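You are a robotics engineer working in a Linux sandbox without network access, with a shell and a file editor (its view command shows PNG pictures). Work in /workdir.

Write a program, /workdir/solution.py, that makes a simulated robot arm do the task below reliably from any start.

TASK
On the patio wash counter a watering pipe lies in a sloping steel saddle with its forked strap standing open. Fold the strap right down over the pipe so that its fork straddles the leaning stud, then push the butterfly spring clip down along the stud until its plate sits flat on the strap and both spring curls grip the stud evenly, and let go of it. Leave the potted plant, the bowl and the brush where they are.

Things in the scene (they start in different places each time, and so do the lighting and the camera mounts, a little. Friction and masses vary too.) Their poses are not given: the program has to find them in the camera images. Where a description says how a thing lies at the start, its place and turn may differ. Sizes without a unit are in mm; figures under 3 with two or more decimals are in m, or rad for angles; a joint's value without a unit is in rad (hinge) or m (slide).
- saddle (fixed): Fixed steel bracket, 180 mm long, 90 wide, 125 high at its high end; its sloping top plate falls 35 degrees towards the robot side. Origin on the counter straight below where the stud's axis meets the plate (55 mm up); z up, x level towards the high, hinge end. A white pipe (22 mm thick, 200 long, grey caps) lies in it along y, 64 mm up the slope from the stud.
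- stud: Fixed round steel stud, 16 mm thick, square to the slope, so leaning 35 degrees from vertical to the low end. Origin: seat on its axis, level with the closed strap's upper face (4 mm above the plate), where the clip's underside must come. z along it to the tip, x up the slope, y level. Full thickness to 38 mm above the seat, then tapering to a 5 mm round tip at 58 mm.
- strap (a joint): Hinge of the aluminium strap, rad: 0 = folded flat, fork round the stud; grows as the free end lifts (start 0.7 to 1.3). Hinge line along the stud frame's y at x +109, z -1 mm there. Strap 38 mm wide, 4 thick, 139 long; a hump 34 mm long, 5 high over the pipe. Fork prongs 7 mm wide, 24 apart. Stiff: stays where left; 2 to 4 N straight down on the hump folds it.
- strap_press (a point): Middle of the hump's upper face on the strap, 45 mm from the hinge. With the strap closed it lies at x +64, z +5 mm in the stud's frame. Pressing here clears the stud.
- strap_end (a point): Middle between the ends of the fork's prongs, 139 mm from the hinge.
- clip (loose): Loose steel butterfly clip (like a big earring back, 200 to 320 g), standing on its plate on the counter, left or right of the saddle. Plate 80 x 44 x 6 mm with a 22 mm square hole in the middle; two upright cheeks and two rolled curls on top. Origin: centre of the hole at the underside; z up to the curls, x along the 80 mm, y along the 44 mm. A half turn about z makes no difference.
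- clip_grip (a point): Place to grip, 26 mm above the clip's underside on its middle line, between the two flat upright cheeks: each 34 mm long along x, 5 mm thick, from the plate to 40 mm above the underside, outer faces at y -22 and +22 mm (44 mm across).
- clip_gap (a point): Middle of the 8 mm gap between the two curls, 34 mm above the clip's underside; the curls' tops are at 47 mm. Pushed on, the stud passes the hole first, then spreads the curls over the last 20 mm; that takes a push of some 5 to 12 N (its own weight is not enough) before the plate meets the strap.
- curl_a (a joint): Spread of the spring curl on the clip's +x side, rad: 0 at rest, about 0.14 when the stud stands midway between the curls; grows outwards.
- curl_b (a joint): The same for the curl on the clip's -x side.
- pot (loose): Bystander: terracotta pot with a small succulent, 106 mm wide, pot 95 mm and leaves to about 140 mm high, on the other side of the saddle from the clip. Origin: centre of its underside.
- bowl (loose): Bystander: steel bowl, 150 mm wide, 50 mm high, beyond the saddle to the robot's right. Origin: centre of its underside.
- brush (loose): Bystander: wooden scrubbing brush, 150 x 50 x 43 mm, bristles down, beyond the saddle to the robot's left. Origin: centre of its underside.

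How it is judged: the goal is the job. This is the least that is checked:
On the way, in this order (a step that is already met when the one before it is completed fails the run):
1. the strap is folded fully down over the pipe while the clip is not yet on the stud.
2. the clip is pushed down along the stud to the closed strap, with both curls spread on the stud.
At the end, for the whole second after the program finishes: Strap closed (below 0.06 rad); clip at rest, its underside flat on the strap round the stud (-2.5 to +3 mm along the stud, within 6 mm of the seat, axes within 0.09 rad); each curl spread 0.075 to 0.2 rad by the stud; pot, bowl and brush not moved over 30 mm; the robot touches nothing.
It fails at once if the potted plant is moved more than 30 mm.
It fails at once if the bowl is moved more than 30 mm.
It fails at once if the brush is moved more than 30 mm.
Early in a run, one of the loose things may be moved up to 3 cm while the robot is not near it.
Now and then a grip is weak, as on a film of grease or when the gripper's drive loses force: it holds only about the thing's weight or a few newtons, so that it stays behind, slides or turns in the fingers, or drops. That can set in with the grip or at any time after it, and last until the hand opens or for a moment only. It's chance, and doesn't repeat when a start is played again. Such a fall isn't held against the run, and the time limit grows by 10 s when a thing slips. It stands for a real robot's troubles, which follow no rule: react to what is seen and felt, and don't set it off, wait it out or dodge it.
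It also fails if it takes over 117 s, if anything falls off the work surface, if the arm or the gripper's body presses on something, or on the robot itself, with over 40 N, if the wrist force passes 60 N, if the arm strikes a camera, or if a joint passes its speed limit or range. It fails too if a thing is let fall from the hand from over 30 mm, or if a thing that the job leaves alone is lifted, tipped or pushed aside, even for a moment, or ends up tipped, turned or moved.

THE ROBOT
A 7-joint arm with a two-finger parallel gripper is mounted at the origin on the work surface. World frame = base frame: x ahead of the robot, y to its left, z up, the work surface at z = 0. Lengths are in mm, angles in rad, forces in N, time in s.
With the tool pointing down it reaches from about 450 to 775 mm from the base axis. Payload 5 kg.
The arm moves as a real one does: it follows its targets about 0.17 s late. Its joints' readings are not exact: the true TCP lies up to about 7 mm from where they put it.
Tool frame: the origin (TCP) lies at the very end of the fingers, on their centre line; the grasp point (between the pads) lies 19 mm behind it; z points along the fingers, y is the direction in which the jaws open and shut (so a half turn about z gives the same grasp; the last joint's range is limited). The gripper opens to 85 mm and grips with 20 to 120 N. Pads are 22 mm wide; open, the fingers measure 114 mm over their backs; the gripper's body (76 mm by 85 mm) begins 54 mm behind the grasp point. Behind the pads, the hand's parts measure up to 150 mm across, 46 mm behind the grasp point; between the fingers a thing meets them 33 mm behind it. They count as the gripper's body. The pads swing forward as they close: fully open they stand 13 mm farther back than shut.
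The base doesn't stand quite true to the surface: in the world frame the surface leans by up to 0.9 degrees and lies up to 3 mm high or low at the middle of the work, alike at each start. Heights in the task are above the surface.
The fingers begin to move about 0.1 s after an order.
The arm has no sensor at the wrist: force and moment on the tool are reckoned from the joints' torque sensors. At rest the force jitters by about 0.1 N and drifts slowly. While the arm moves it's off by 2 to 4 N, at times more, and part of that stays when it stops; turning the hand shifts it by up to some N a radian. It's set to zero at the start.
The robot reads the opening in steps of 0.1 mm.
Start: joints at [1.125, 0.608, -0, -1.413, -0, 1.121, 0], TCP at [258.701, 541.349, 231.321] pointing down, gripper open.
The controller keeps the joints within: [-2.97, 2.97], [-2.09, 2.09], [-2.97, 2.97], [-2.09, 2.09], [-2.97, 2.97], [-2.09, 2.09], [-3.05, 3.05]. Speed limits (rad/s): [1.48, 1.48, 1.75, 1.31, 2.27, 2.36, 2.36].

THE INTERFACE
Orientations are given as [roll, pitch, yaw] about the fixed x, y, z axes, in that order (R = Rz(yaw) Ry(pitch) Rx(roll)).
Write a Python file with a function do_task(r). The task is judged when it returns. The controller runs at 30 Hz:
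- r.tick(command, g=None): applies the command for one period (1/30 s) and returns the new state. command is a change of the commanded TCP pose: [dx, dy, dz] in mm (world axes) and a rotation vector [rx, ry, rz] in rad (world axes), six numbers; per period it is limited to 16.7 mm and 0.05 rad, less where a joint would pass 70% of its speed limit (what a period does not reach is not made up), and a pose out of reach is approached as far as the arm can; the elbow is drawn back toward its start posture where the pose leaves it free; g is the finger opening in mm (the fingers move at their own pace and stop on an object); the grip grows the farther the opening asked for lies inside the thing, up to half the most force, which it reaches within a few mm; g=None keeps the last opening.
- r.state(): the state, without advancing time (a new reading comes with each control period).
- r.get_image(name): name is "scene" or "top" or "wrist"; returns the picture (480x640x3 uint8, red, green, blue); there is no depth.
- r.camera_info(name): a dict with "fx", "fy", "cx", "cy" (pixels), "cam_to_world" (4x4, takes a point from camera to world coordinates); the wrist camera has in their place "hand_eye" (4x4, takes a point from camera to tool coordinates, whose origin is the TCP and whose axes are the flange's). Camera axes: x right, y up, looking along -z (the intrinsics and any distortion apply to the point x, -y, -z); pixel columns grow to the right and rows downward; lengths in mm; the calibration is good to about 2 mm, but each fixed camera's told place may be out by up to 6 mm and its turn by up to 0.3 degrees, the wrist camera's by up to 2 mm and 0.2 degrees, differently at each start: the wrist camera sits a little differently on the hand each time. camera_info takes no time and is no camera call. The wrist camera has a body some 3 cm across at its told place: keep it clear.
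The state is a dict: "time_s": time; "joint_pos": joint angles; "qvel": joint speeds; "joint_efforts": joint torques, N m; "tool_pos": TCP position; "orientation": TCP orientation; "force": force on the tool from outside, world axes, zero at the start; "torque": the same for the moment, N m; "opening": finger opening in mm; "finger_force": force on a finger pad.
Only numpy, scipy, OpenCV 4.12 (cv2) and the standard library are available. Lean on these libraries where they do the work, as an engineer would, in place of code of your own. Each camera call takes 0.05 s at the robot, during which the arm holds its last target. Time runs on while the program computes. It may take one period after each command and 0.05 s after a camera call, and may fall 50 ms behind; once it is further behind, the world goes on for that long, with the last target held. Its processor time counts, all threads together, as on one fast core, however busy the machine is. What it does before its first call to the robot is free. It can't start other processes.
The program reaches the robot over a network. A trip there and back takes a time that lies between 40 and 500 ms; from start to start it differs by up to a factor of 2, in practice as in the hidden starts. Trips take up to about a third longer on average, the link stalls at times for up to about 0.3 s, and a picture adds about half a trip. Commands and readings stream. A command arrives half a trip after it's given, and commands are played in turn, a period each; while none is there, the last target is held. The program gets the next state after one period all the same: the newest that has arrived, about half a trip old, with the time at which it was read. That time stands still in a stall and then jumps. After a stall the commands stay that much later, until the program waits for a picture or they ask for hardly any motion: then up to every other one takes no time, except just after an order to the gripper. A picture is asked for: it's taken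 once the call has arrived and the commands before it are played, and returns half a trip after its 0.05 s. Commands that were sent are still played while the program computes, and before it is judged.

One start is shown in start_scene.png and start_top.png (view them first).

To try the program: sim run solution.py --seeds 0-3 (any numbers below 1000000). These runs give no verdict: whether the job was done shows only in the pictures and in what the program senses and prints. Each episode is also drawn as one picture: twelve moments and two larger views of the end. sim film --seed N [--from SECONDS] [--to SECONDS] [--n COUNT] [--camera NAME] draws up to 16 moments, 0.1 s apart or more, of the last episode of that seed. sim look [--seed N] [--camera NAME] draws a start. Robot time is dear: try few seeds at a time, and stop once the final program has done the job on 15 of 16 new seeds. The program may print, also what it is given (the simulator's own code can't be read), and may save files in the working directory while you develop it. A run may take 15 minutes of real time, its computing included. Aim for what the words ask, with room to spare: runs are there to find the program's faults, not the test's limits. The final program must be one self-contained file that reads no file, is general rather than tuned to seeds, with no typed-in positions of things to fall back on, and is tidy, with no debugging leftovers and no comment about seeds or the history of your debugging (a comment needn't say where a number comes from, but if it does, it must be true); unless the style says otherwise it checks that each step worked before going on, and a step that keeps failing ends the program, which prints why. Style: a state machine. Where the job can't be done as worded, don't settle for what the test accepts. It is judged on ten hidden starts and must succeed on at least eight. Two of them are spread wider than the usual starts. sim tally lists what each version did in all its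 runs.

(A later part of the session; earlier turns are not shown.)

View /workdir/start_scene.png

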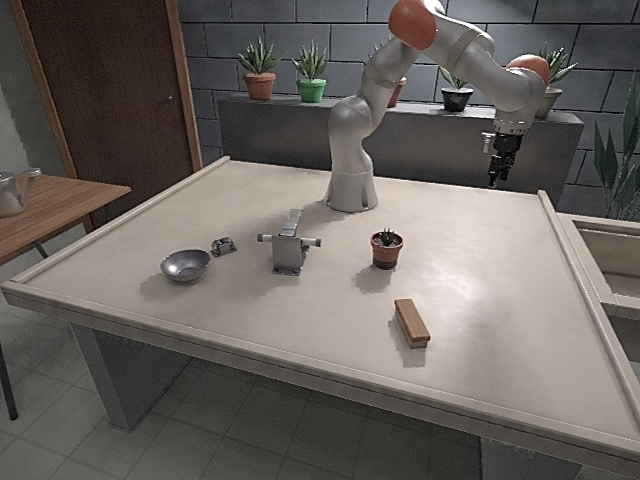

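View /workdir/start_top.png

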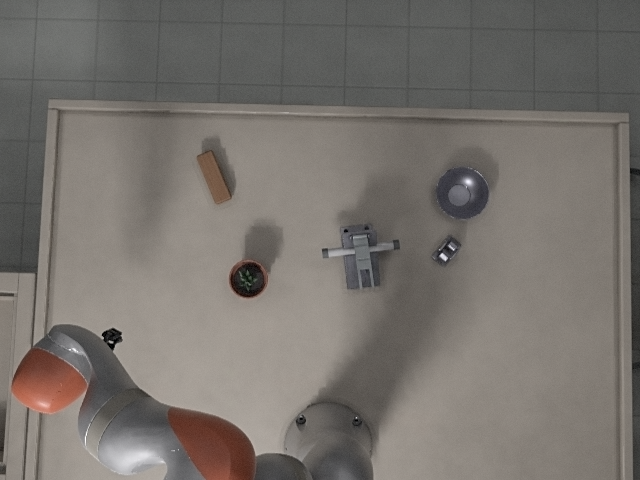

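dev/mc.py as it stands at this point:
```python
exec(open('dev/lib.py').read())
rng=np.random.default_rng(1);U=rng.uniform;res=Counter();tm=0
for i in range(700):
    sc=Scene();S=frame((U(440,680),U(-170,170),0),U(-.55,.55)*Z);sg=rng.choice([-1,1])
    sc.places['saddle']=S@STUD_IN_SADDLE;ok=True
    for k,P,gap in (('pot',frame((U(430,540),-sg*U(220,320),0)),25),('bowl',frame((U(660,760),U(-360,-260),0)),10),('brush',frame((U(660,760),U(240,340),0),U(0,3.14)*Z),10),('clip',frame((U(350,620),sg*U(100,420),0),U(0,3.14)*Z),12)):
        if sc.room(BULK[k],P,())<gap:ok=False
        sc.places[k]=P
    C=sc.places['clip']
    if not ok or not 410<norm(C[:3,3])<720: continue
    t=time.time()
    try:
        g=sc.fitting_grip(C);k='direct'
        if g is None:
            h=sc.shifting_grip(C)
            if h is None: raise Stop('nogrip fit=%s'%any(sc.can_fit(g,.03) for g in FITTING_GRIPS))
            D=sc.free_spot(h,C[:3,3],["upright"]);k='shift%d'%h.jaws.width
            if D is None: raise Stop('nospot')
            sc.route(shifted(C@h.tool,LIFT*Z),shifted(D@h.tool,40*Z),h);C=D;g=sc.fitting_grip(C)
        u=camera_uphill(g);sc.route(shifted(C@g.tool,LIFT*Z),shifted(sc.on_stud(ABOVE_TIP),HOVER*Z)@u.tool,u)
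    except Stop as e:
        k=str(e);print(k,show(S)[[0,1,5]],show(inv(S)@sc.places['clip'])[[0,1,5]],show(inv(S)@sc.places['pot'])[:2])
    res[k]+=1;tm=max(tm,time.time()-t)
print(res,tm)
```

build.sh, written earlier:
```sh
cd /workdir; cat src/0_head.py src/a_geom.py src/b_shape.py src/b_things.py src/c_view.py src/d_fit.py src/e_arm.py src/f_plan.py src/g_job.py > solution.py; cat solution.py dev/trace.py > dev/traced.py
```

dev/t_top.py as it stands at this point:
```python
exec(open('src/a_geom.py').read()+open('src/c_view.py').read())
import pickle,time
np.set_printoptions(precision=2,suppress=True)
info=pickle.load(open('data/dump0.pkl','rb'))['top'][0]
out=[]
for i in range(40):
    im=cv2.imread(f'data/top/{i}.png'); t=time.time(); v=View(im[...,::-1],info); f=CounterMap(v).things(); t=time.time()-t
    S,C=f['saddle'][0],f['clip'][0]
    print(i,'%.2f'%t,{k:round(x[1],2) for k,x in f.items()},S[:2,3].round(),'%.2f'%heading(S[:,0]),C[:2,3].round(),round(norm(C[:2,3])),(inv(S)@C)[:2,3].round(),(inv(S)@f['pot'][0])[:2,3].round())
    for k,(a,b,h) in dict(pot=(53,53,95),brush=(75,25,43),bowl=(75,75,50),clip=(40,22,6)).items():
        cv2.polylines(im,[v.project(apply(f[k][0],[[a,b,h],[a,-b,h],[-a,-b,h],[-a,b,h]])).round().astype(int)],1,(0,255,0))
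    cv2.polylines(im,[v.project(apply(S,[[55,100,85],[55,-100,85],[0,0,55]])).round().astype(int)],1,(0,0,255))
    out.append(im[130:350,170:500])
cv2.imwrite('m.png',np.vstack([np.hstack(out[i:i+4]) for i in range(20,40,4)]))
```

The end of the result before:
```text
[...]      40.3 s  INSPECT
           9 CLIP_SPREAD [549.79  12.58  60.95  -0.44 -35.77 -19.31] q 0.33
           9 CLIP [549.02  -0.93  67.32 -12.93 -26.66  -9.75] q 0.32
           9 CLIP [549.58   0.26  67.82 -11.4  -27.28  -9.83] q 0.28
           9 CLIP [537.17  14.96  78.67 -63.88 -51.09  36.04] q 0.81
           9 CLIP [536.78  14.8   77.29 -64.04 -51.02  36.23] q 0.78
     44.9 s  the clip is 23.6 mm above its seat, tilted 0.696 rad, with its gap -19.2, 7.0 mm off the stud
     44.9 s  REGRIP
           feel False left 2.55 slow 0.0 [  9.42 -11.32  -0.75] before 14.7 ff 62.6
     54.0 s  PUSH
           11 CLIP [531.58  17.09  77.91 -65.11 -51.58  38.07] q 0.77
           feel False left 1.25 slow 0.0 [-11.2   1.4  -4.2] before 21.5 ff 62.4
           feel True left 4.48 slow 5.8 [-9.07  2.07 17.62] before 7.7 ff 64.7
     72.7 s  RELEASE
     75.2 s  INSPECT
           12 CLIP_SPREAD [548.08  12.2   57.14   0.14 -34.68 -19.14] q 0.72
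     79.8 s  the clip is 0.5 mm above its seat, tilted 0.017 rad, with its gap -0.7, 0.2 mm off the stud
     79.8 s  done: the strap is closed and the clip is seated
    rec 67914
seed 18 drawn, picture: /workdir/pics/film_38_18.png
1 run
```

```bash
cd /workdir; sed -n '1,20p;175,345p;440,790p' solution.py; awk 'length>120{print FILENAME": "FNR}' solution.py; python3 - <<'E'
import re,collections
s=open('/workdir/solution.py').read()
for n in set(re.findall(r'^\s*(?:def|class) (\w+)',s,re.M)+re.findall(r'^([A-Z_]+) =',s,re.M)):
    if len(re.findall(r'\b'+n+r'\b',s,re.I))<2: print('unused',n)
E
```

```text
"""Fold the strap over the pipe, then push the butterfly clip home on the stud.

The top camera gives the rough layout. Exact poses come from fitting solid models to the edges in the wrist
camera's pictures; clip and stud are measured in the same picture, so the arm's and the camera's errors cancel.
The arm cannot reach a near stud along its axis, so the clip is picked up with the hand leaning over it.
The state machine is the class Job. Lengths are in mm, angles in rad, forces in N.
"""
from collections import Counter, namedtuple
from enum import Enum, auto
from itertools import product

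import cv2
import numpy as np
from scipy import ndimage, optimize
from scipy.spatial import ConvexHull
from scipy.spatial.transform import Rotation

cv2.setNumThreads(1)

# ---------------------------------------------------------------- frames (mm, rad)
    gap, back = opening / 2, np.interp(opening, (0, 44, 64, 85), (0, 2, 6, 13))
    pad = box((-11, 11), (gap, gap + 14), (-38 - back, -back))
    linkage = np.r_[box((-14, 14), (gap, gap + 20), [-38 - back]), box((-19, 19), (gap, 62 + back), [-66]),
                    box((-19, 19), (15, 45), [-105])]
    return [pad, linkage, apply(HALF_TURN, pad), apply(HALF_TURN, linkage)]


def hand_parts(opening):
    """Fingers, gripper body, camera and the arm's wrist."""
    return finger_parts(opening) + [box((-38, 38), (-43, 43), (-150, -73)), box((38, 93), (-35, 9), (-175, -124)),
                                    turned((52, -150), (85, -300), sides=8)]


def hinge(angle):
    """The strap's frame in the stud's."""
    return frame((109, 0, -1), angle * Y)


SLOPE = np.radians(35)
STUD_IN_SADDLE = frame(55 * Z, -SLOPE * Y) @ frame(4 * Z)
STUD_LENGTH = 58
CURL_ROOT = np.array([21., 0, 7])
HALF_TURN = frame(rotvec=np.pi * Z)

# Where the pads can take the clip: its width there, the opening to come with, and the place in the clip's frame.
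Jaws = namedtuple("Jaws", "width opening centre turn")
ON_CHEEKS = Jaws(44, 68, (0, 0, 29), 0)
PAST_PLATE = Jaws(44, 68, (10, 0, 11), 0)
ON_BOTH_CURLS = Jaws(73, 85, (0, 0, 25), np.pi / 2)
ON_ONE_CURL = Jaws(24, 40, (31, 0, 31), 0)

STRAP = Shape(strap_parts(), 3)
SADDLE = Shape(saddle_parts(), 3)
SADDLE_CLOSED = Shape(saddle_parts() + [apply(hinge(0), part) for part in strap_parts()], 3)
CLIP = Shape(clip_parts(0), 2)
CLIP_SPREAD = Shape(clip_parts(0.14), 2)
OPENINGS = (*ON_CHEEKS[:2], *ON_BOTH_CURLS[:2], *ON_ONE_CURL[:2])
FINGERS = {opening: Shape(finger_parts(opening) + [box((-38, 38), (-43, 43), (-150, -100))], 50)
           for opening in OPENINGS}
HAND = {opening: Shape(hand_parts(opening), 25) for opening in OPENINGS}
BULK = {
    "saddle": Shape([np.r_[apply(inv(STUD_IN_SADDLE), box((-48, 130), (-45, 45), [0])),
                           box((-58, 122), (-45, 45), [-4])],
                     box((51, 77), (-104, 104), (-24, 3)), box((-8, 8), (-8, 8), (0, STUD_LENGTH))], 20),
    "clip": Shape([np.r_[box((-40, 40), (-22, 22), (0, 30)), box((-28, 28), (-22, 22), [47])]], 20),
    "pot": Shape([turned((45, 0), (58, 95), (52, 145), sides=12)], 40),
    "bowl": Shape([turned((60, 0), (79, 52), sides=12)], 40),
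    "brush": Shape([box((-77, 77), (-27, 27), (0, 45))], 40),
}

# The ways the clip can lie on the counter.
RESTS = {
    "upright": frame(),
    "on end": frame((-22, 0, 40.4), 1.72 * Y),
    "on side": frame((0, 22, 22), np.pi / 2 * X),
    "on back": frame(46.7 * Z, np.pi * Y),
}


# ---------------------------------------------------------------- pictures

EDGE_CONTRAST = 6.0     # grey levels per pixel at which an edge counts half
TRUSTED = 0.25
MIN_EDGE_POINTS = 40

Fit = namedtuple("Fit", "pose quality")


def doubled(vectors):
    """2-D vectors with their angles doubled, so that opposite directions count alike."""
    u, v = vectors[..., 0], vectors[..., 1]
    return np.stack([u * u - v * v, 2 * u * v], axis=-1)


class View:
    """One picture together with the camera that took it. Screens are what is always in that camera's way."""

    def __init__(self, image, info, tool=None, screens=()):
        pose = info["cam_to_world"] if tool is None else tool @ info["hand_eye"]
        self.place(np.asarray(pose) @ np.diag([1., -1., -1., 1.]))
        self.screens = screens
        self.focal = np.array([info["fx"], info["fy"]])
        self.centre = np.array([info["cx"], info["cy"]])
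        smooth = np.log(cv2.GaussianBlur(image.astype(np.float32), (0, 0), 0.8) + 8)
        self.blue = smooth[..., 2] - smooth[..., 0]
        grey = cv2.GaussianBlur(cv2.cvtColor(image, cv2.COLOR_RGB2GRAY).astype(np.float32), (0, 0), 0.6)
        self.slopes = np.dstack([cv2.Sobel(channel, -1, dx, 1 - dx) / 8
                                 for channel in (grey, 150 * self.blue) for dx in (1, 0)])
        grain = doubled(self.slopes[..., :2]) + doubled(self.slopes[..., 2:])
        self.grain = cv2.pyrDown(grain / ((self.slopes ** 2).sum(axis=2, keepdims=True) + EDGE_CONTRAST ** 2))

    def place(self, pose):
        self.pose, self.to_camera, self.eye = pose, inv(pose), pose[:3, 3]

    def project(self, points):
        p = apply(self.to_camera, points)
        return p[..., :2] / np.maximum(p[..., 2:], 1.0) * self.focal + self.centre

    def shows(self, points):
        pixels = self.project(points)
        return ((pixels > 4) & (pixels < np.array(self.blue.shape[::-1]) - 5)).all(axis=-1)

    def on_level(self, pixel, height):
        ray = self.pose[:3, :3] @ np.r_[(pixel - self.centre) / self.focal, 1]
        return self.eye + ray * (height - self.eye[2]) / ray[2]


def sample(channel, pixels):
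    return cv2.remap(channel, np.float32(pixels), None, cv2.INTER_LINEAR, borderMode=cv2.BORDER_REPLICATE)


class CounterMap:
    """The top picture as a plan of the arm's work area: steel is bluer than the counter, clay and wood redder."""

    CELL, CORNER, SHAPE = 2.5, np.array([200., -620.]), (300, 496)
    LEVEL = 40.0
    ARM_RADIUS = 100

    def __init__(self, view, skeleton):
        """The arm, given by points along its links, is blanked out."""
        self.view = view
        xy = np.moveaxis(np.indices(self.SHAPE), 0, 2) * self.CELL + self.CORNER
        pixels = view.project(np.dstack([xy, np.full(self.SHAPE, self.LEVEL)]))
        in_sight = np.ones_like(view.blue)
        for point in skeleton:
            radius = self.ARM_RADIUS * view.focal[0] / apply(view.to_camera, point)[2]
            cv2.circle(in_sight, np.int32(view.project(point)), int(radius), 0, -1)
        blue = sample(view.blue, pixels)
        blue = (blue - np.median(blue)) * sample(in_sight, pixels)
        self.steel = np.clip((blue - 0.02) / 0.06, 0, 1)
        self.red = np.clip((-blue - 0.1) / 0.15, 0, 1)

    def _take(self, layer, inside, size, yaws, height):
        """Pose and quality of the best match of an outline, which is then wiped off the plan."""
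        n = int(size / self.CELL)
        u, v = np.mgrid[-n:n + 1, -n:n + 1] * self.CELL
        padded = np.pad(layer, n)
        matches = []
        for yaw in yaws:
            shape = np.float32(inside(u * np.cos(yaw) + v * np.sin(yaw), v * np.cos(yaw) - u * np.sin(yaw)))
            grown = cv2.dilate(shape, cv2.getStructuringElement(cv2.MORPH_ELLIPSE, (13, 13)))
            kernel = shape / shape.sum() - (grown - shape) / (grown - shape).sum()
            _, score, _, (col, row) = cv2.minMaxLoc(cv2.matchTemplate(padded, kernel, cv2.TM_CCORR))
            matches.append((score, row, col, yaw, shape))
        score, row, col, yaw, shape = max(matches, key=lambda match: match[0])
        taken = np.zeros(padded.shape, bool)
        taken[row:row + 2 * n + 1, col:col + 2 * n + 1] = ndimage.binary_fill_holes(shape)
        taken = ndimage.binary_dilation(taken, iterations=3)[n:-n, n:-n]
        self.steel[taken] = self.red[taken] = 0
        pixel = self.view.project(np.r_[self.CORNER + self.CELL * np.array([row, col]), self.LEVEL])
        return Fit(frame(self.view.on_level(pixel, height) - height * Z, yaw * Z), score)

    def things(self):
        """A rough fit of everything on the counter, by name."""
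        def saddle(x, y):
            return (abs(x - 29) < 88) & (abs(y) < 48) | (abs(x - 55) < 12) & (abs(y) < 110)

        any_yaw = np.arange(0, np.pi, 0.1)
        return {
            "brush": self._take(self.red, lambda x, y: (abs(x) < 77) & (abs(y) < 27), 100, any_yaw, 38),
            "pot": self._take(self.red, lambda x, y: abs(np.hypot(x, y) - 50) < 7, 80, [0], 90),
            "bowl": self._take(self.steel, lambda x, y: np.hypot(x, y) < 77, 100, [0], 48),
            "saddle": self._take(self.steel, saddle, 150, np.arange(-1.0, 1.01, 0.05), 75),
            "clip": self._take(self.steel, lambda x, y: (abs(x) < 40) & (abs(y) < 22), 65, any_yaw, 20),
        }


# ---------------------------------------------------------------- fitting models to pictures

def edge_pixels(view, pose, points, tangents):
    """Where the edge points fall in the picture, and the edges' unit normals there."""


def strap_angle_in(view, stud):
    """The hinge angle at which the strap's edges agree best with the picture."""
    def agreement(angle):
        pose = stud @ hinge(angle)
        pixels, normals = edge_pixels(view, pose, *STRAP.edges_seen(pose, view))
        if len(pixels) < MIN_EDGE_POINTS:
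            return 0.0
        return (sample(view.grain, pixels[None] / 2)[0] * doubled(normals)).sum(axis=1).mean()

    return max(np.r_[0:0.1:0.005, 0.1:1.6:0.02], key=agreement)


# ---------------------------------------------------------------- the arm

RATE = 30
SHOULDER_HEIGHT, UPPER_ARM, FOREARM, WRIST_TO_TCP = 360, 420, 400, 299.4
GRASP_DEPTH = 19
# Working range and speed of joints 1, 2, 4, 5, 6 and 7; the controller keeps joint 3 near zero.
JOINT_LOW = np.array([-2.6, -1.9, -2.07, -2.6, 0.25, -2.75])
JOINT_HIGH = np.array([2.6, 1.9, -0.45, 2.6, 2.0, 2.75])
JOINT_SPEED = 0.55 * np.array([1.48, 1.48, 1.31, 2.27, 2.36, 2.36])
TURN_SPEED = 1.25
RAMP_TICKS = 14
CONTACT_LEAD = 0.7      # a hard contact takes about 21 N for each mm that the target runs ahead
ARM_STIFFNESS = 50      # N for each mm that the reading stays behind the target
TURN_LEVER = 15         # mm that a turn of one radian counts for in a guarded move


class Stop(Exception):
    """The job cannot go on."""


def pointing_down(pos, yaw, lean=0.0):
    """A tool pose; lean moves the wrist towards the yaw's direction, which is the camera's side."""
    return frame(pos, yaw * Z) @ frame(rotvec=lean * Y) @ frame(rotvec=np.pi * X)


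def joints_for(tool):
    wrist = apply(tool, -WRIST_TO_TCP * Z) - SHOULDER_HEIGHT * Z
    bend = np.arccos(np.clip((wrist @ wrist - UPPER_ARM ** 2 - FOREARM ** 2) / (2 * UPPER_ARM * FOREARM), -1, 1))
    shoulder = angle_between(wrist, Z) - np.arctan2(FOREARM * np.sin(bend), UPPER_ARM + FOREARM * np.cos(bend))
    forearm = frame(rotvec=heading(wrist) * Z) @ frame(rotvec=(shoulder + bend) * Y)
    hand = Rotation.from_matrix((forearm.T @ tool @ HALF_TURN)[:3, :3]).as_euler("ZYZ")
    return np.r_[heading(wrist), shoulder, -bend, hand]


def tool_for(q):
    return (frame(SHOULDER_HEIGHT * Z, q[0] * Z) @ frame(rotvec=q[1] * Y) @ frame(UPPER_ARM * Z, -q[2] * Y)
            @ frame(FOREARM * Z, q[3] * Z) @ frame(rotvec=q[4] * Y) @ frame(WRIST_TO_TCP * Z, q[5] * Z) @ HALF_TURN)


def skeleton_for(tool):
    """Points along the arm, from the shoulder to the TCP."""
    turn, shoulder = joints_for(tool)[:2]
    elbow = apply(frame(SHOULDER_HEIGHT * Z, turn * Z) @ frame(rotvec=shoulder * Y), UPPER_ARM * Z)
    ends = np.array([SHOULDER_HEIGHT * Z, elbow, apply(tool, -WRIST_TO_TCP * Z), tool[:3, 3]])
    return np.linspace(ends[:-1], ends[1:], 8).reshape(-1, 3)


def reachable(tool, spare=0.0):
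    q = joints_for(tool)
    return bool(np.all((q > JOINT_LOW + spare) & (q < JOINT_HIGH - spare)))


def first_reachable(tools):
    for tool in tools:
        if reachable(tool):
            return tool
    raise Stop("no viewpoint is within reach")


def backed_off(tool, distance):
    return tool @ frame(-distance * Z)


class Arm:
    """Smooth and guarded motion over a slow link. Keeps count of the pose that has been commanded."""

    def __init__(self, robot):
        self.robot = robot
        self.state = robot.state()
        self.target = self.pose

    @property
    def pose(self):
        return frame(self.state["tool_pos"], Rotation.from_euler("xyz", self.state["orientation"]).as_rotvec())

    @property
    def opening(self):
        return self.state["opening"]

    def command(self, target, opening=None):
        self.state = self.robot.tick(difference(target, self.target), opening)
        self.target = target

    def settle(self):
        """Wait for the arm to arrive. If it stops short, the count starts afresh from where it stands."""
        close, mark, since = 0, self.pose, self.state["time_s"]
        for n in range(4 * RATE):
            self.command(self.target)
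            close = close + 1 if separation(self.target, self.pose) < 0.5 else 0
            if close > 2:
                return True
            if n < RATE or separation(mark, self.pose) > 0.3:
                mark, since = self.pose, self.state["time_s"]
            elif self.state["time_s"] - since > 0.5:
                break
        self.target = self.pose
        return False

    def follow(self, curve, speed, opening=None):
        """Send a curve, a function from 0..1 to tool poses, with a gentle start and end."""
        stations = np.linspace(0, 1, 21)
        poses = [curve(s) for s in stations]
        steps = np.array([difference(b, a) for a, b in zip(poses, poses[1:])])
        joints = abs(np.diff([joints_for(pose) for pose in poses], axis=0)) / JOINT_SPEED
        times = np.c_[joints, norm(steps[:, :3], axis=1) / speed, norm(steps[:, 3:], axis=1) / TURN_SPEED]
        times = np.r_[0, np.cumsum(ndimage.uniform_filter1d(times.max(axis=1), 3) + 0.003)]
        progress = np.cumsum(np.convolve(np.ones(int(times[-1] * RATE) + 1), np.hanning(RAMP_TICKS)[1:-1]))
        for s in np.interp(progress / progress[-1] * times[-1], times, stations):
            self.command(curve(s), opening)

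    def line(self, goal, speed=150, opening=None):
        start, step = self.target, difference(goal, self.target)
        self.follow(lambda s: advanced(start, s * step), speed, opening)

    def arrive(self):
        """Come to rest on the target, making up for whatever the controller left out."""
        goal = self.target
        if not self.settle():
            self.line(goal, 60)
            if not self.settle():
                raise Stop("the arm does not reach its target")

    def resting_force(self):
        readings = []
        for _ in range(3):
            self.command(self.target)
            readings.append(self.state["force"])
        return np.mean(readings, axis=0)

    def feel(self, goal, limit, zero, lead, slow=0.0):
        """Go to a pose, but stop and return True if the force passes limit or the fingers lose their hold.

        The target is never more than lead ahead of the last reading, and in the last slow mm only
        CONTACT_LEAD. That bounds the force of a hard contact however late the readings are.
        """
        weights = np.array([1, 1, 1, TURN_LEVER, TURN_LEVER, TURN_LEVER])
        start, step, sent = self.target, difference(goal, self.target), 0.0
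        length = max(norm(step * weights), 1e-6)
        direction, opening = step * weights / length, self.opening
        for _ in range(15 * RATE):
            done = difference(self.pose, start) * weights @ direction
            force = self.state["force"] - zero
            give = max(0.0, -force @ direction[:3]) / ARM_STIFFNESS
            if norm(force) > limit or abs(self.opening - opening) > 3:
                self.command(advanced(start, step * np.clip(done + give, 0, sent) / length))
                return True
            if sent == length and done + 2 * give > length - (0.4 if slow else lead / 2):
                break
            allowed = done + give + (np.clip(length - slow - done, CONTACT_LEAD, lead) if slow else lead)
            sent = np.clip(min(allowed, length), sent, sent + lead / 12)
            self.command(advanced(start, step * sent / length))
        return False

    def set_fingers(self, opening):
        """Order an opening and wait until the fingers have moved and stopped."""
        before = last = self.opening
        changed = self.state["time_s"]
        for _ in range(2 * RATE):
            self.command(self.target, opening)
            if abs(self.opening - last) > 0.25:
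                last, changed = self.opening, self.state["time_s"]
            if abs(last - opening) < 1 or (abs(last - before) > 2 and self.state["time_s"] - changed > 0.2):
                return

    def wrist_view(self):
        self.settle()
        image = self.robot.get_image("wrist")
        self.command(self.target)
        fingers = FINGERS[min(FINGERS, key=lambda opening: abs(opening - self.opening))]
        return View(image, self.robot.camera_info("wrist"), self.pose, [(fingers, self.pose)])

    def top_map(self):
        view = View(self.robot.get_image("top"), self.robot.camera_info("top"))
        return CounterMap(view, skeleton_for(self.target))


# ---------------------------------------------------------------- planning

APPROACH = 55           # straight run of the open hand to and from the clip
LIFT = 18               # straight run of the held clip from and to the counter
ABOVE_TIP = STUD_LENGTH + 3
HOVER = 22              # the clip arrives this far above that point, in case it has sagged in the fingers
PAST_TIP = 47           # height on the stud from which a slipping clip can no longer slide out of the fingers
BEFORE_CURLS = 25       # height at which the curls do not touch the stud yet
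MARGIN = 8
MAX_LEAN = np.radians(56)

Grip = namedtuple("Grip", "jaws tool")      # the tool's pose is in the clip's frame


def grips(jaws, leans, flip=0.0):
    """Grips with the hand leaning by the given degrees from the clip's z, on either half of the symmetric clip."""
    tools = [pointing_down(jaws.centre, jaws.turn + flip, np.radians(lean)) @ frame(GRASP_DEPTH * Z) for lean in leans]
    return [Grip(jaws, half @ tool) for tool in tools for half in (frame(), HALF_TURN)]


FITTING_GRIPS = grips(ON_CHEEKS, (25, 35, 15, 45)) + grips(ON_CHEEKS._replace(centre=(4, 0, 32)), [55])
# For each way of lying, the grips that turn the clip a quarter towards standing.
RIGHTING_GRIPS = {
    "on end": grips(ON_CHEEKS, (50, -50)),
    "on side": grips(ON_BOTH_CURLS, (45, -45)),
    "on back": grips(PAST_PLATE, [140]) + grips(PAST_PLATE, [-140], flip=np.pi),
}
SHIFTING_GRIPS = (grips(ON_CHEEKS, (0, 15, -15, 30, -30)) + grips(ON_BOTH_CURLS, (0, 20, -20))
                  + sum(RIGHTING_GRIPS.values(), [])
                  + grips(ON_BOTH_CURLS, (90, -90, 120, -120))
                  + grips(ON_ONE_CURL, (0, 15, 80)) + grips(ON_ONE_CURL, (0, -15, -80), flip=np.pi))


def camera_uphill(grip):
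    """The same grip on the symmetric clip, named so that the camera is on the clip's +x side."""
    return grip if grip.tool[1, 1] < 0 else grip._replace(tool=HALF_TURN @ grip.tool)


def points_downward(tool):
    return angle_between(tool[:3, 2], -Z) < MAX_LEAN


class Scene:
    """Where things are, and which motions have room among them."""

    def __init__(self):
        self.places = {}
        self.counter_height = 0.0

    @property
    def stud(self):
        return self.places["saddle"]

    def on_stud(self, height):
        return self.stud @ frame(height * Z)

    def lay_clip(self, pose):
        self.places["clip"] = pose
        self.counter_height = apply(pose, CLIP.points)[:, 2].min()

    def room(self, shape, pose, ignore=("clip",)):
        """Least distance from a shape to the things on the counter."""
        least = np.inf
        for name, place in self.places.items():
            if name not in ignore:
                local = inv(place) @ pose
                gap = BULK[name].distance(apply(local, shape.points)).min()
                if gap < 40:
                    gap = min(gap, shape.distance(apply(inv(local), BULK[name].points)).min())
                least = min(least, gap)
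        return least

    def headroom(self, shape, pose):
        return apply(pose, shape.points)[:, 2].min() - self.counter_height

    def can_grasp(self, clip, grip, margin=MARGIN):
        tool, hand = clip @ grip.tool, HAND[grip.jaws.opening]
        run = [tool, backed_off(tool, APPROACH / 2), backed_off(tool, APPROACH), shifted(tool, LIFT * Z)]
        return (points_downward(tool) and self.headroom(hand, tool) > 2
                and all(reachable(pose, 0.02) for pose in run)
                and all(self.room(hand, pose) > margin for pose in run))

    def can_push(self, grip, spare=0.0):
        """Whether the clip, once on the stud, can be pushed home in this grip."""
        tool = camera_uphill(grip).tool
        return (all(reachable(self.on_stud(height) @ tool, spare) for height in (0, BEFORE_CURLS))
                and self.room(HAND[grip.jaws.width], self.stud @ tool) > 0)

    def can_fit(self, grip, spare=0.0):
        """Whether the clip is held well enough to be brought onto the stud and pushed home."""
        tool = camera_uphill(grip).tool
        x, _, z = apply(tool, -GRASP_DEPTH * Z)
        above = self.on_stud(ABOVE_TIP) @ tool
        return (abs(x) < 16 and 20 < z < 44 and reachable(above, spare)
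                and reachable(shifted(above, HOVER * Z), spare) and self.can_push(grip, spare))

    def fitting_grip(self, clip, margin=MARGIN):
        """A grip that takes the clip from the counter straight to the stud, or None."""
        usable = (grip for grip in FITTING_GRIPS if self.can_grasp(clip, grip, margin) and self.can_fit(grip, 0.03))
        return next(usable, None)

    def pushing_grip(self, clip):
        """A grip on the clip where it hangs on the stud, or None."""
        usable = (grip for grip in map(camera_uphill, FITTING_GRIPS)
                  if self.can_grasp(clip, grip, 0) and self.can_push(grip, 0.03))
        return next(usable, None)

    def free_spot(self, grip, near, rests):
        """A pose on the counter, close to a point, at which the held clip can be put down and taken up again.

        The rests are tried in the order given. None if there is no such pose.
        """
        spots = [frame(rotvec=bearing * Z) @ frame((reach, 0, self.counter_height))
                 for reach in (480, 530, 580) for bearing in np.arange(-0.95, 0.96, 0.1)]
        spots = sorted((spot for spot in spots if self.room(BULK["clip"], spot) > 60),
                       key=lambda spot: norm(spot[:3, 3] - near))
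        for rest, spot, half in product(rests, spots[:12], (frame(), HALF_TURN)):
            if points_downward(RESTS[rest] @ half @ grip.tool):
                poses = [spot @ frame(rotvec=yaw * Z) @ RESTS[rest] @ half for yaw in np.arange(8) * np.pi / 4]
                for pose in sorted(poses, key=lambda pose: abs(joints_for(pose @ grip.tool)[3:]).sum()):
                    if self.can_grasp(pose, grip, 2 * MARGIN) and self._can_go_on(pose, rest):
                        return pose
        return None

    def _can_go_on(self, clip, rest):
        if rest == "upright":
            return self.fitting_grip(clip, 3 * MARGIN) is not None
        return any(self.can_grasp(clip, grip, 2 * MARGIN) for grip in RIGHTING_GRIPS[rest])

    def shifting_grip(self, clip):
        """A grip in which a hemmed-in or fallen clip can be put down in a better way."""
        for margin in (MARGIN, 2):
            usable = [grip for grip in SHIFTING_GRIPS if self.can_grasp(clip, grip, margin)]
            for rest in RESTS:
                for grip in usable:
                    if self.free_spot(grip, clip[:3, 3], [rest]) is not None:
                        return grip
        return None

    def route(self, start, goal, grip=None):
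        """A joint-space curve between two tool poses that clears everything with the least detour."""
        def clearance(tool):
            if grip is None:
                return min(self.room(HAND[85], tool, ignore=()), self.headroom(HAND[85], tool))
            bodies = (HAND[grip.jaws.width], tool), (BULK["clip"], tool @ inv(grip.tool))
            return min(min(self.room(*body), self.headroom(*body)) for body in bodies)

        def detour(end, rise, swerve):
            away = (end[:3, 3] - apply(self.stud, 64 * X)) * (1, 1, 0)
            up = max(0, max(start[2, 3], goal[2, 3]) + rise - end[2, 3])
            return np.clip(joints_for(shifted(end, up * Z + swerve * away / norm(away))), JOINT_LOW, JOINT_HIGH)

        def bezier(rise, leaving, coming):
            knots = np.array([joints_for(start), detour(start, rise, leaving), detour(goal, rise, coming),
                              joints_for(goal)])
            return lambda s: tool_for([(1 - s) ** 3, 3 * s * (1 - s) ** 2, 3 * s * s * (1 - s), s ** 3] @ knots)

        stations, ends = np.linspace(0, 1, 31), (clearance(start), clearance(goal))
        wanted = np.minimum(20, np.minimum(ends[0] + 40 * stations ** 2, ends[1] + 40 * (1 - stations) ** 2) - 3)
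        curves = [bezier(rise, *swerves) for swerves in ((0, 0), (120, 0), (0, 120), (240, 0), (0, 240))
                  for rise in (-60, 0, 40, 80, 140)]
unused do_task
```

```bash
cd /workdir; python3 - <<'E'
exec(open('dev/sub.py').read())
sub('src/b_things.py',('box((-19, 19), (15, 45), [-105])]','box((-19, 19), (15, 69), (-115, -95))]'),('(58, 95), (52, 145)','(58, 95), (46, 145)'))
sub('src/f_plan.py',('# height on the stud from which a slipping clip can no longer slide out of the fingers','# below this height on the stud, a clip that slides down stays between the fingers'))
sub('src/c_view.py',('TRUSTED = 0.25\n','TRUSTED = 0.25          # least trust with which an edge of the picture confirms one of a model\n'))
sub('src/0_head.py',("so the arm's and the camera's errors cancel.","so most of the arm's error cancels."))
sub('src/e_arm.py',('the controller keeps joint 3 near zero','the controller draws joint 3 back to zero'))
E
sh build.sh; python3 dev/mc.py; sim run solution.py --seeds 100-115 > out3.txt; grep -E "^seed.*(ran|stopped)|peaks|the |stopped|Error|line " out3.txt | grep -v "done:" | sed 's/(forces.*limit)//'; grep -c "done:" out3.txt
```

```text
Counter({'direct': 435, 'shift44': 21, 'shift73': 17, 'shift24': 2}) 0.14954757690429688
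seed 100: ran (60.6 s, 1.72 s of it while the program computed)
  peaks : {'wrist_N': 26.04, 'joint_speed': 0.5}
     19.4 s  the strap is at 0.000 rad
     58.8 s  the clip is 0.7 mm above its seat, tilted 0.008 rad, with its gap -0.1, 0.1 mm off the stud
seed 101: ran (57.77 s, 1.71 s of it while the program computed)
  peaks : {'wrist_N': 30.07, 'joint_speed': 0.42}
     18.9 s  the strap is at 0.000 rad
     56.0 s  the clip is 0.4 mm above its seat, tilted 0.008 rad, with its gap 0.0, 0.1 mm off the stud
seed 102: ran (50.86 s, 1.72 s of it while the program computed)
  peaks : {'wrist_N': 28.99, 'joint_speed': 0.47}
     14.6 s  the strap is at 0.000 rad
     49.2 s  the clip is 1.1 mm above its seat, tilted 0.007 rad, with its gap 0.2, -0.2 mm off the stud
seed 103: ran (49.95 s, 2.55 s of it while the program computed)
  peaks : {'wrist_N': 26.11, 'joint_speed': 0.51}
     14.5 s  the strap is at 0.000 rad
     48.2 s  the clip is 0.6 mm above its seat, tilted 0.008 rad, with its gap -0.1, 0.0 mm off the stud
seed 104: ran (58.42 s, 1.75 s of it while the program computed)
  peaks : {'wrist_N': 34.45, 'joint_speed': 0.38}
     18.2 s  the strap is at 0.000 rad
     56.7 s  the clip is 0.9 mm above its seat, tilted 0.007 rad, with its gap 0.3, -0.2 mm off the stud
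seed 105: ran (54.69 s, 2.08 s of it while the program computed)
  peaks : {'wrist_N': 31.17, 'joint_speed': 0.52}
     15.1 s  the strap is at 0.000 rad
     53.0 s  the clip is 0.7 mm above its seat, tilted 0.019 rad, with its gap -0.4, -0.1 mm off the stud
seed 106: ran (63.21 s, 1.82 s of it while the program computed)
  peaks : {'wrist_N': 27.03, 'joint_speed': 0.54}
     20.3 s  the strap is at 0.000 rad
     61.4 s  the clip is 0.9 mm above its seat, tilted 0.020 rad, with its gap 0.3, 0.2 mm off the stud
seed 107: ran (48.48 s, 1.76 s of it while the program computed)
  peaks : {'wrist_N': 31.42, 'joint_speed': 0.46}
     13.7 s  the strap is at 0.000 rad
     46.8 s  the clip is 0.4 mm above its seat, tilted 0.003 rad, with its gap -0.0, 0.0 mm off the stud
seed 108: ran (85.63 s, 2.08 s of it while the program computed)
  peaks : {'wrist_N': 31.84, 'joint_speed': 0.53}
     16.6 s  the strap is at 0.005 rad
     50.3 s  the clip met no stop
     57.5 s  the clip is 3.9 mm above its seat, tilted 0.065 rad, with its gap -1.1, -0.2 mm off the stud
     83.8 s  the clip is 1.3 mm above its seat, tilted 0.015 rad, with its gap 0.1, -0.2 mm off the stud
seed 109: ran (54.88 s, 1.81 s of it while the program computed)
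  peaks : {'wrist_N': 30.74, 'joint_speed': 0.53}
     16.0 s  the strap is at 0.000 rad
     53.1 s  the clip is 0.1 mm above its seat, tilted 0.009 rad, with its gap -0.3, 0.5 mm off the stud
seed 110: ran (61.69 s, 1.72 s of it while the program computed)
  peaks : {'wrist_N': 29.55, 'joint_speed': 0.43}
     19.6 s  the strap is at 0.000 rad
     59.9 s  the clip is 1.2 mm above its seat, tilted 0.009 rad, with its gap 0.3, -0.3 mm off the stud
seed 111: ran (56.63 s, 2.58 s of it while the program computed)
  peaks : {'wrist_N': 27.8, 'joint_speed': 0.45}
     16.0 s  the strap is at 0.000 rad
     54.9 s  the clip is 0.4 mm above its seat, tilted 0.003 rad, with its gap 0.1, 0.5 mm off the stud
seed 112: ran (47.83 s, 1.74 s of it while the program computed)
  peaks : {'wrist_N': 28.79, 'joint_speed': 0.52}
     14.1 s  the strap is at 0.000 rad
     46.1 s  the clip is 0.6 mm above its seat, tilted 0.007 rad, with its gap -0.3, -0.1 mm off the stud
seed 113: ran (57.97 s, 2.06 s of it while the program computed)
  peaks : {'wrist_N': 31.18, 'joint_speed': 0.53}
     15.6 s  the strap is at 0.000 rad
     56.2 s  the clip is -0.0 mm above its seat, tilted 0.005 rad, with its gap -0.5, -0.2 mm off the stud
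seed 114: ran (50.16 s, 2.39 s of it while the program computed)
  peaks : {'wrist_N': 27.9, 'joint_speed': 0.44}
     15.3 s  the strap is at 0.000 rad
     48.5 s  the clip is 0.5 mm above its seat, tilted 0.012 rad, with its gap -0.0, -0.0 mm off the stud
seed 115: ran (51.35 s, 1.75 s of it while the program computed)
  peaks : {'wrist_N': 25.71, 'joint_speed': 0.49}
     13.2 s  the strap is at 0.000 rad
     49.7 s  the clip is 0.4 mm above its seat, tilted 0.006 rad, with its gap -0.3, -0.1 mm off the stud
16
```

```bash
cd /workdir; python3 -c "
import cv2,glob,numpy as np
o=[]
for s in range(100,116):
    im=cv2.imread(sorted(glob.glob(f'pics/film_*_{s}.png'))[-1]);w=im[675:,:600][:300,60:540];t=im[675:,600:][90:330,140:480]
    x=np.hstack([cv2.resize(w,(352,220)),cv2.resize(t,(311,220))]);cv2.putText(x,str(s),(5,210),0,.7,(0,255,255),2);o.append(x)
o+=[o[0]*0]*2
cv2.imwrite('m.png',np.vstack([np.hstack(o[i:i+3]) for i in range(0,18,3)]))"; cp $(sim film --seed 108 --from 40 --to 53 --n 12 --camera wrist | awk '{print $2}') m2.png; sim tally | tail -30; grep -nE "seed|pickle|open\(|debug" solution.py
```

View /workdir/m.png

View /workdir/m2.png

```text
versions 1-17: 27 runs
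version 18, dev/tipped_6.py: 1 runs, on seeds 6; peak wrist force 22 N, highest fall 0 mm, largest shift of a thing to be left alone 0 mm
version 19, dev/tipped_5.py: 1 runs, on seeds 5; peak wrist force 30 N, highest fall 0 mm, largest shift of a thing to be left alone 0 mm
version 20, dev/injected_15.py: 1 runs, on seeds 15; peak wrist force 60 N, highest fall 21 mm, largest shift of a thing to be left alone 0 mm
version 21, dev/injected_16.py: 1 runs, on seeds 16; peak wrist force 30 N, highest fall 0 mm, largest shift of a thing to be left alone 0 mm
version 22, dev/injected_15.py: 1 runs, on seeds 15; peak wrist force 24 N, highest fall 16 mm, largest shift of a thing to be left alone 0 mm
version 23, dev/injected_17.py: 1 runs, on seeds 17; peak wrist force 23 N, highest fall 5 mm, largest shift of a thing to be left alone 0 mm
version 24, dev/tipped_5.py: 1 runs, on seeds 5; peak wrist force 22 N, highest fall 0 mm, largest shift of a thing to be left alone 0 mm
version 25, dev/injected_15.py: 1 runs, on seeds 15; peak wrist force 33 N, highest fall 12 mm, largest shift of a thing to be left alone 0 mm
version 26, dev/injected_17.py: 1 runs, on seeds 17; peak wrist force 23 N, highest fall 5 mm, largest shift of a thing to be left alone 0 mm
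version 27, dev/injected_18.py: 1 runs, on seeds 18; peak wrist force 21 N, highest fall 3 mm, largest shift of a thing to be left alone 0 mm
version 28, dev/injected_18.py: 1 runs, on seeds 18; peak wrist force 27 N, highest fall 5 mm, largest shift of a thing to be left alone 0 mm
version 29, solution.py as it stands: 16 runs, on seeds 100-115; peak wrist force 34 N, highest fall 0 mm, largest shift of a thing to be left alone 0 mm
```

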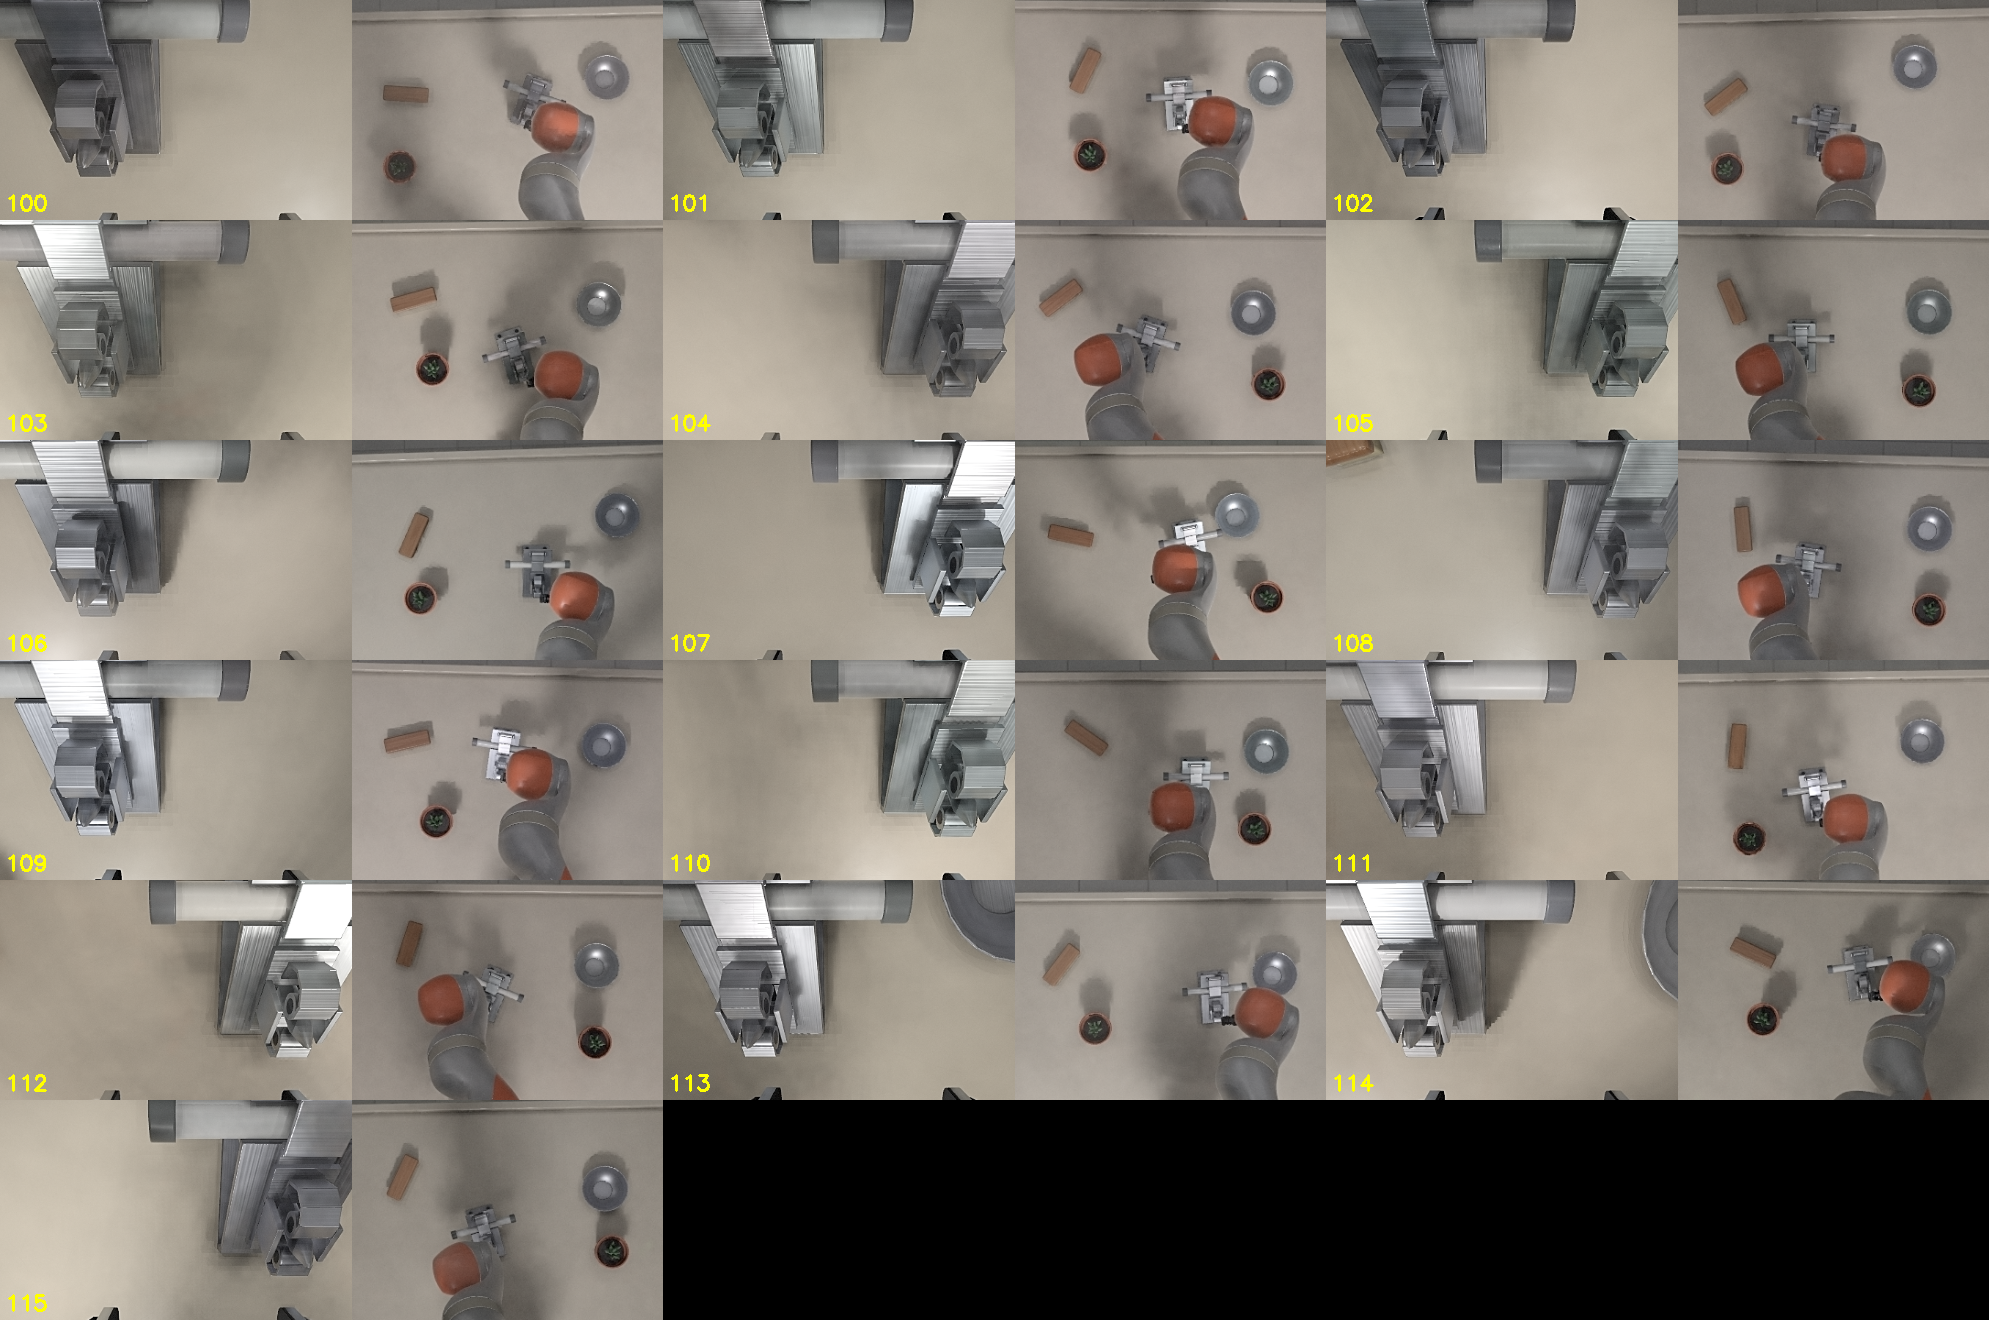

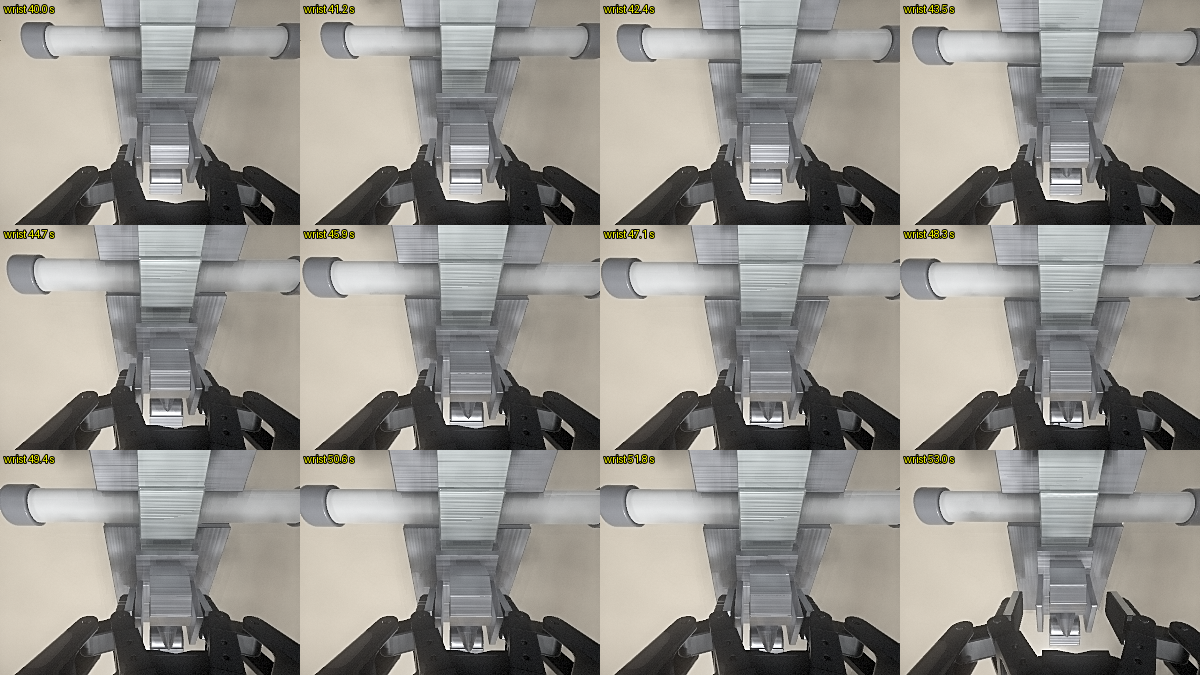

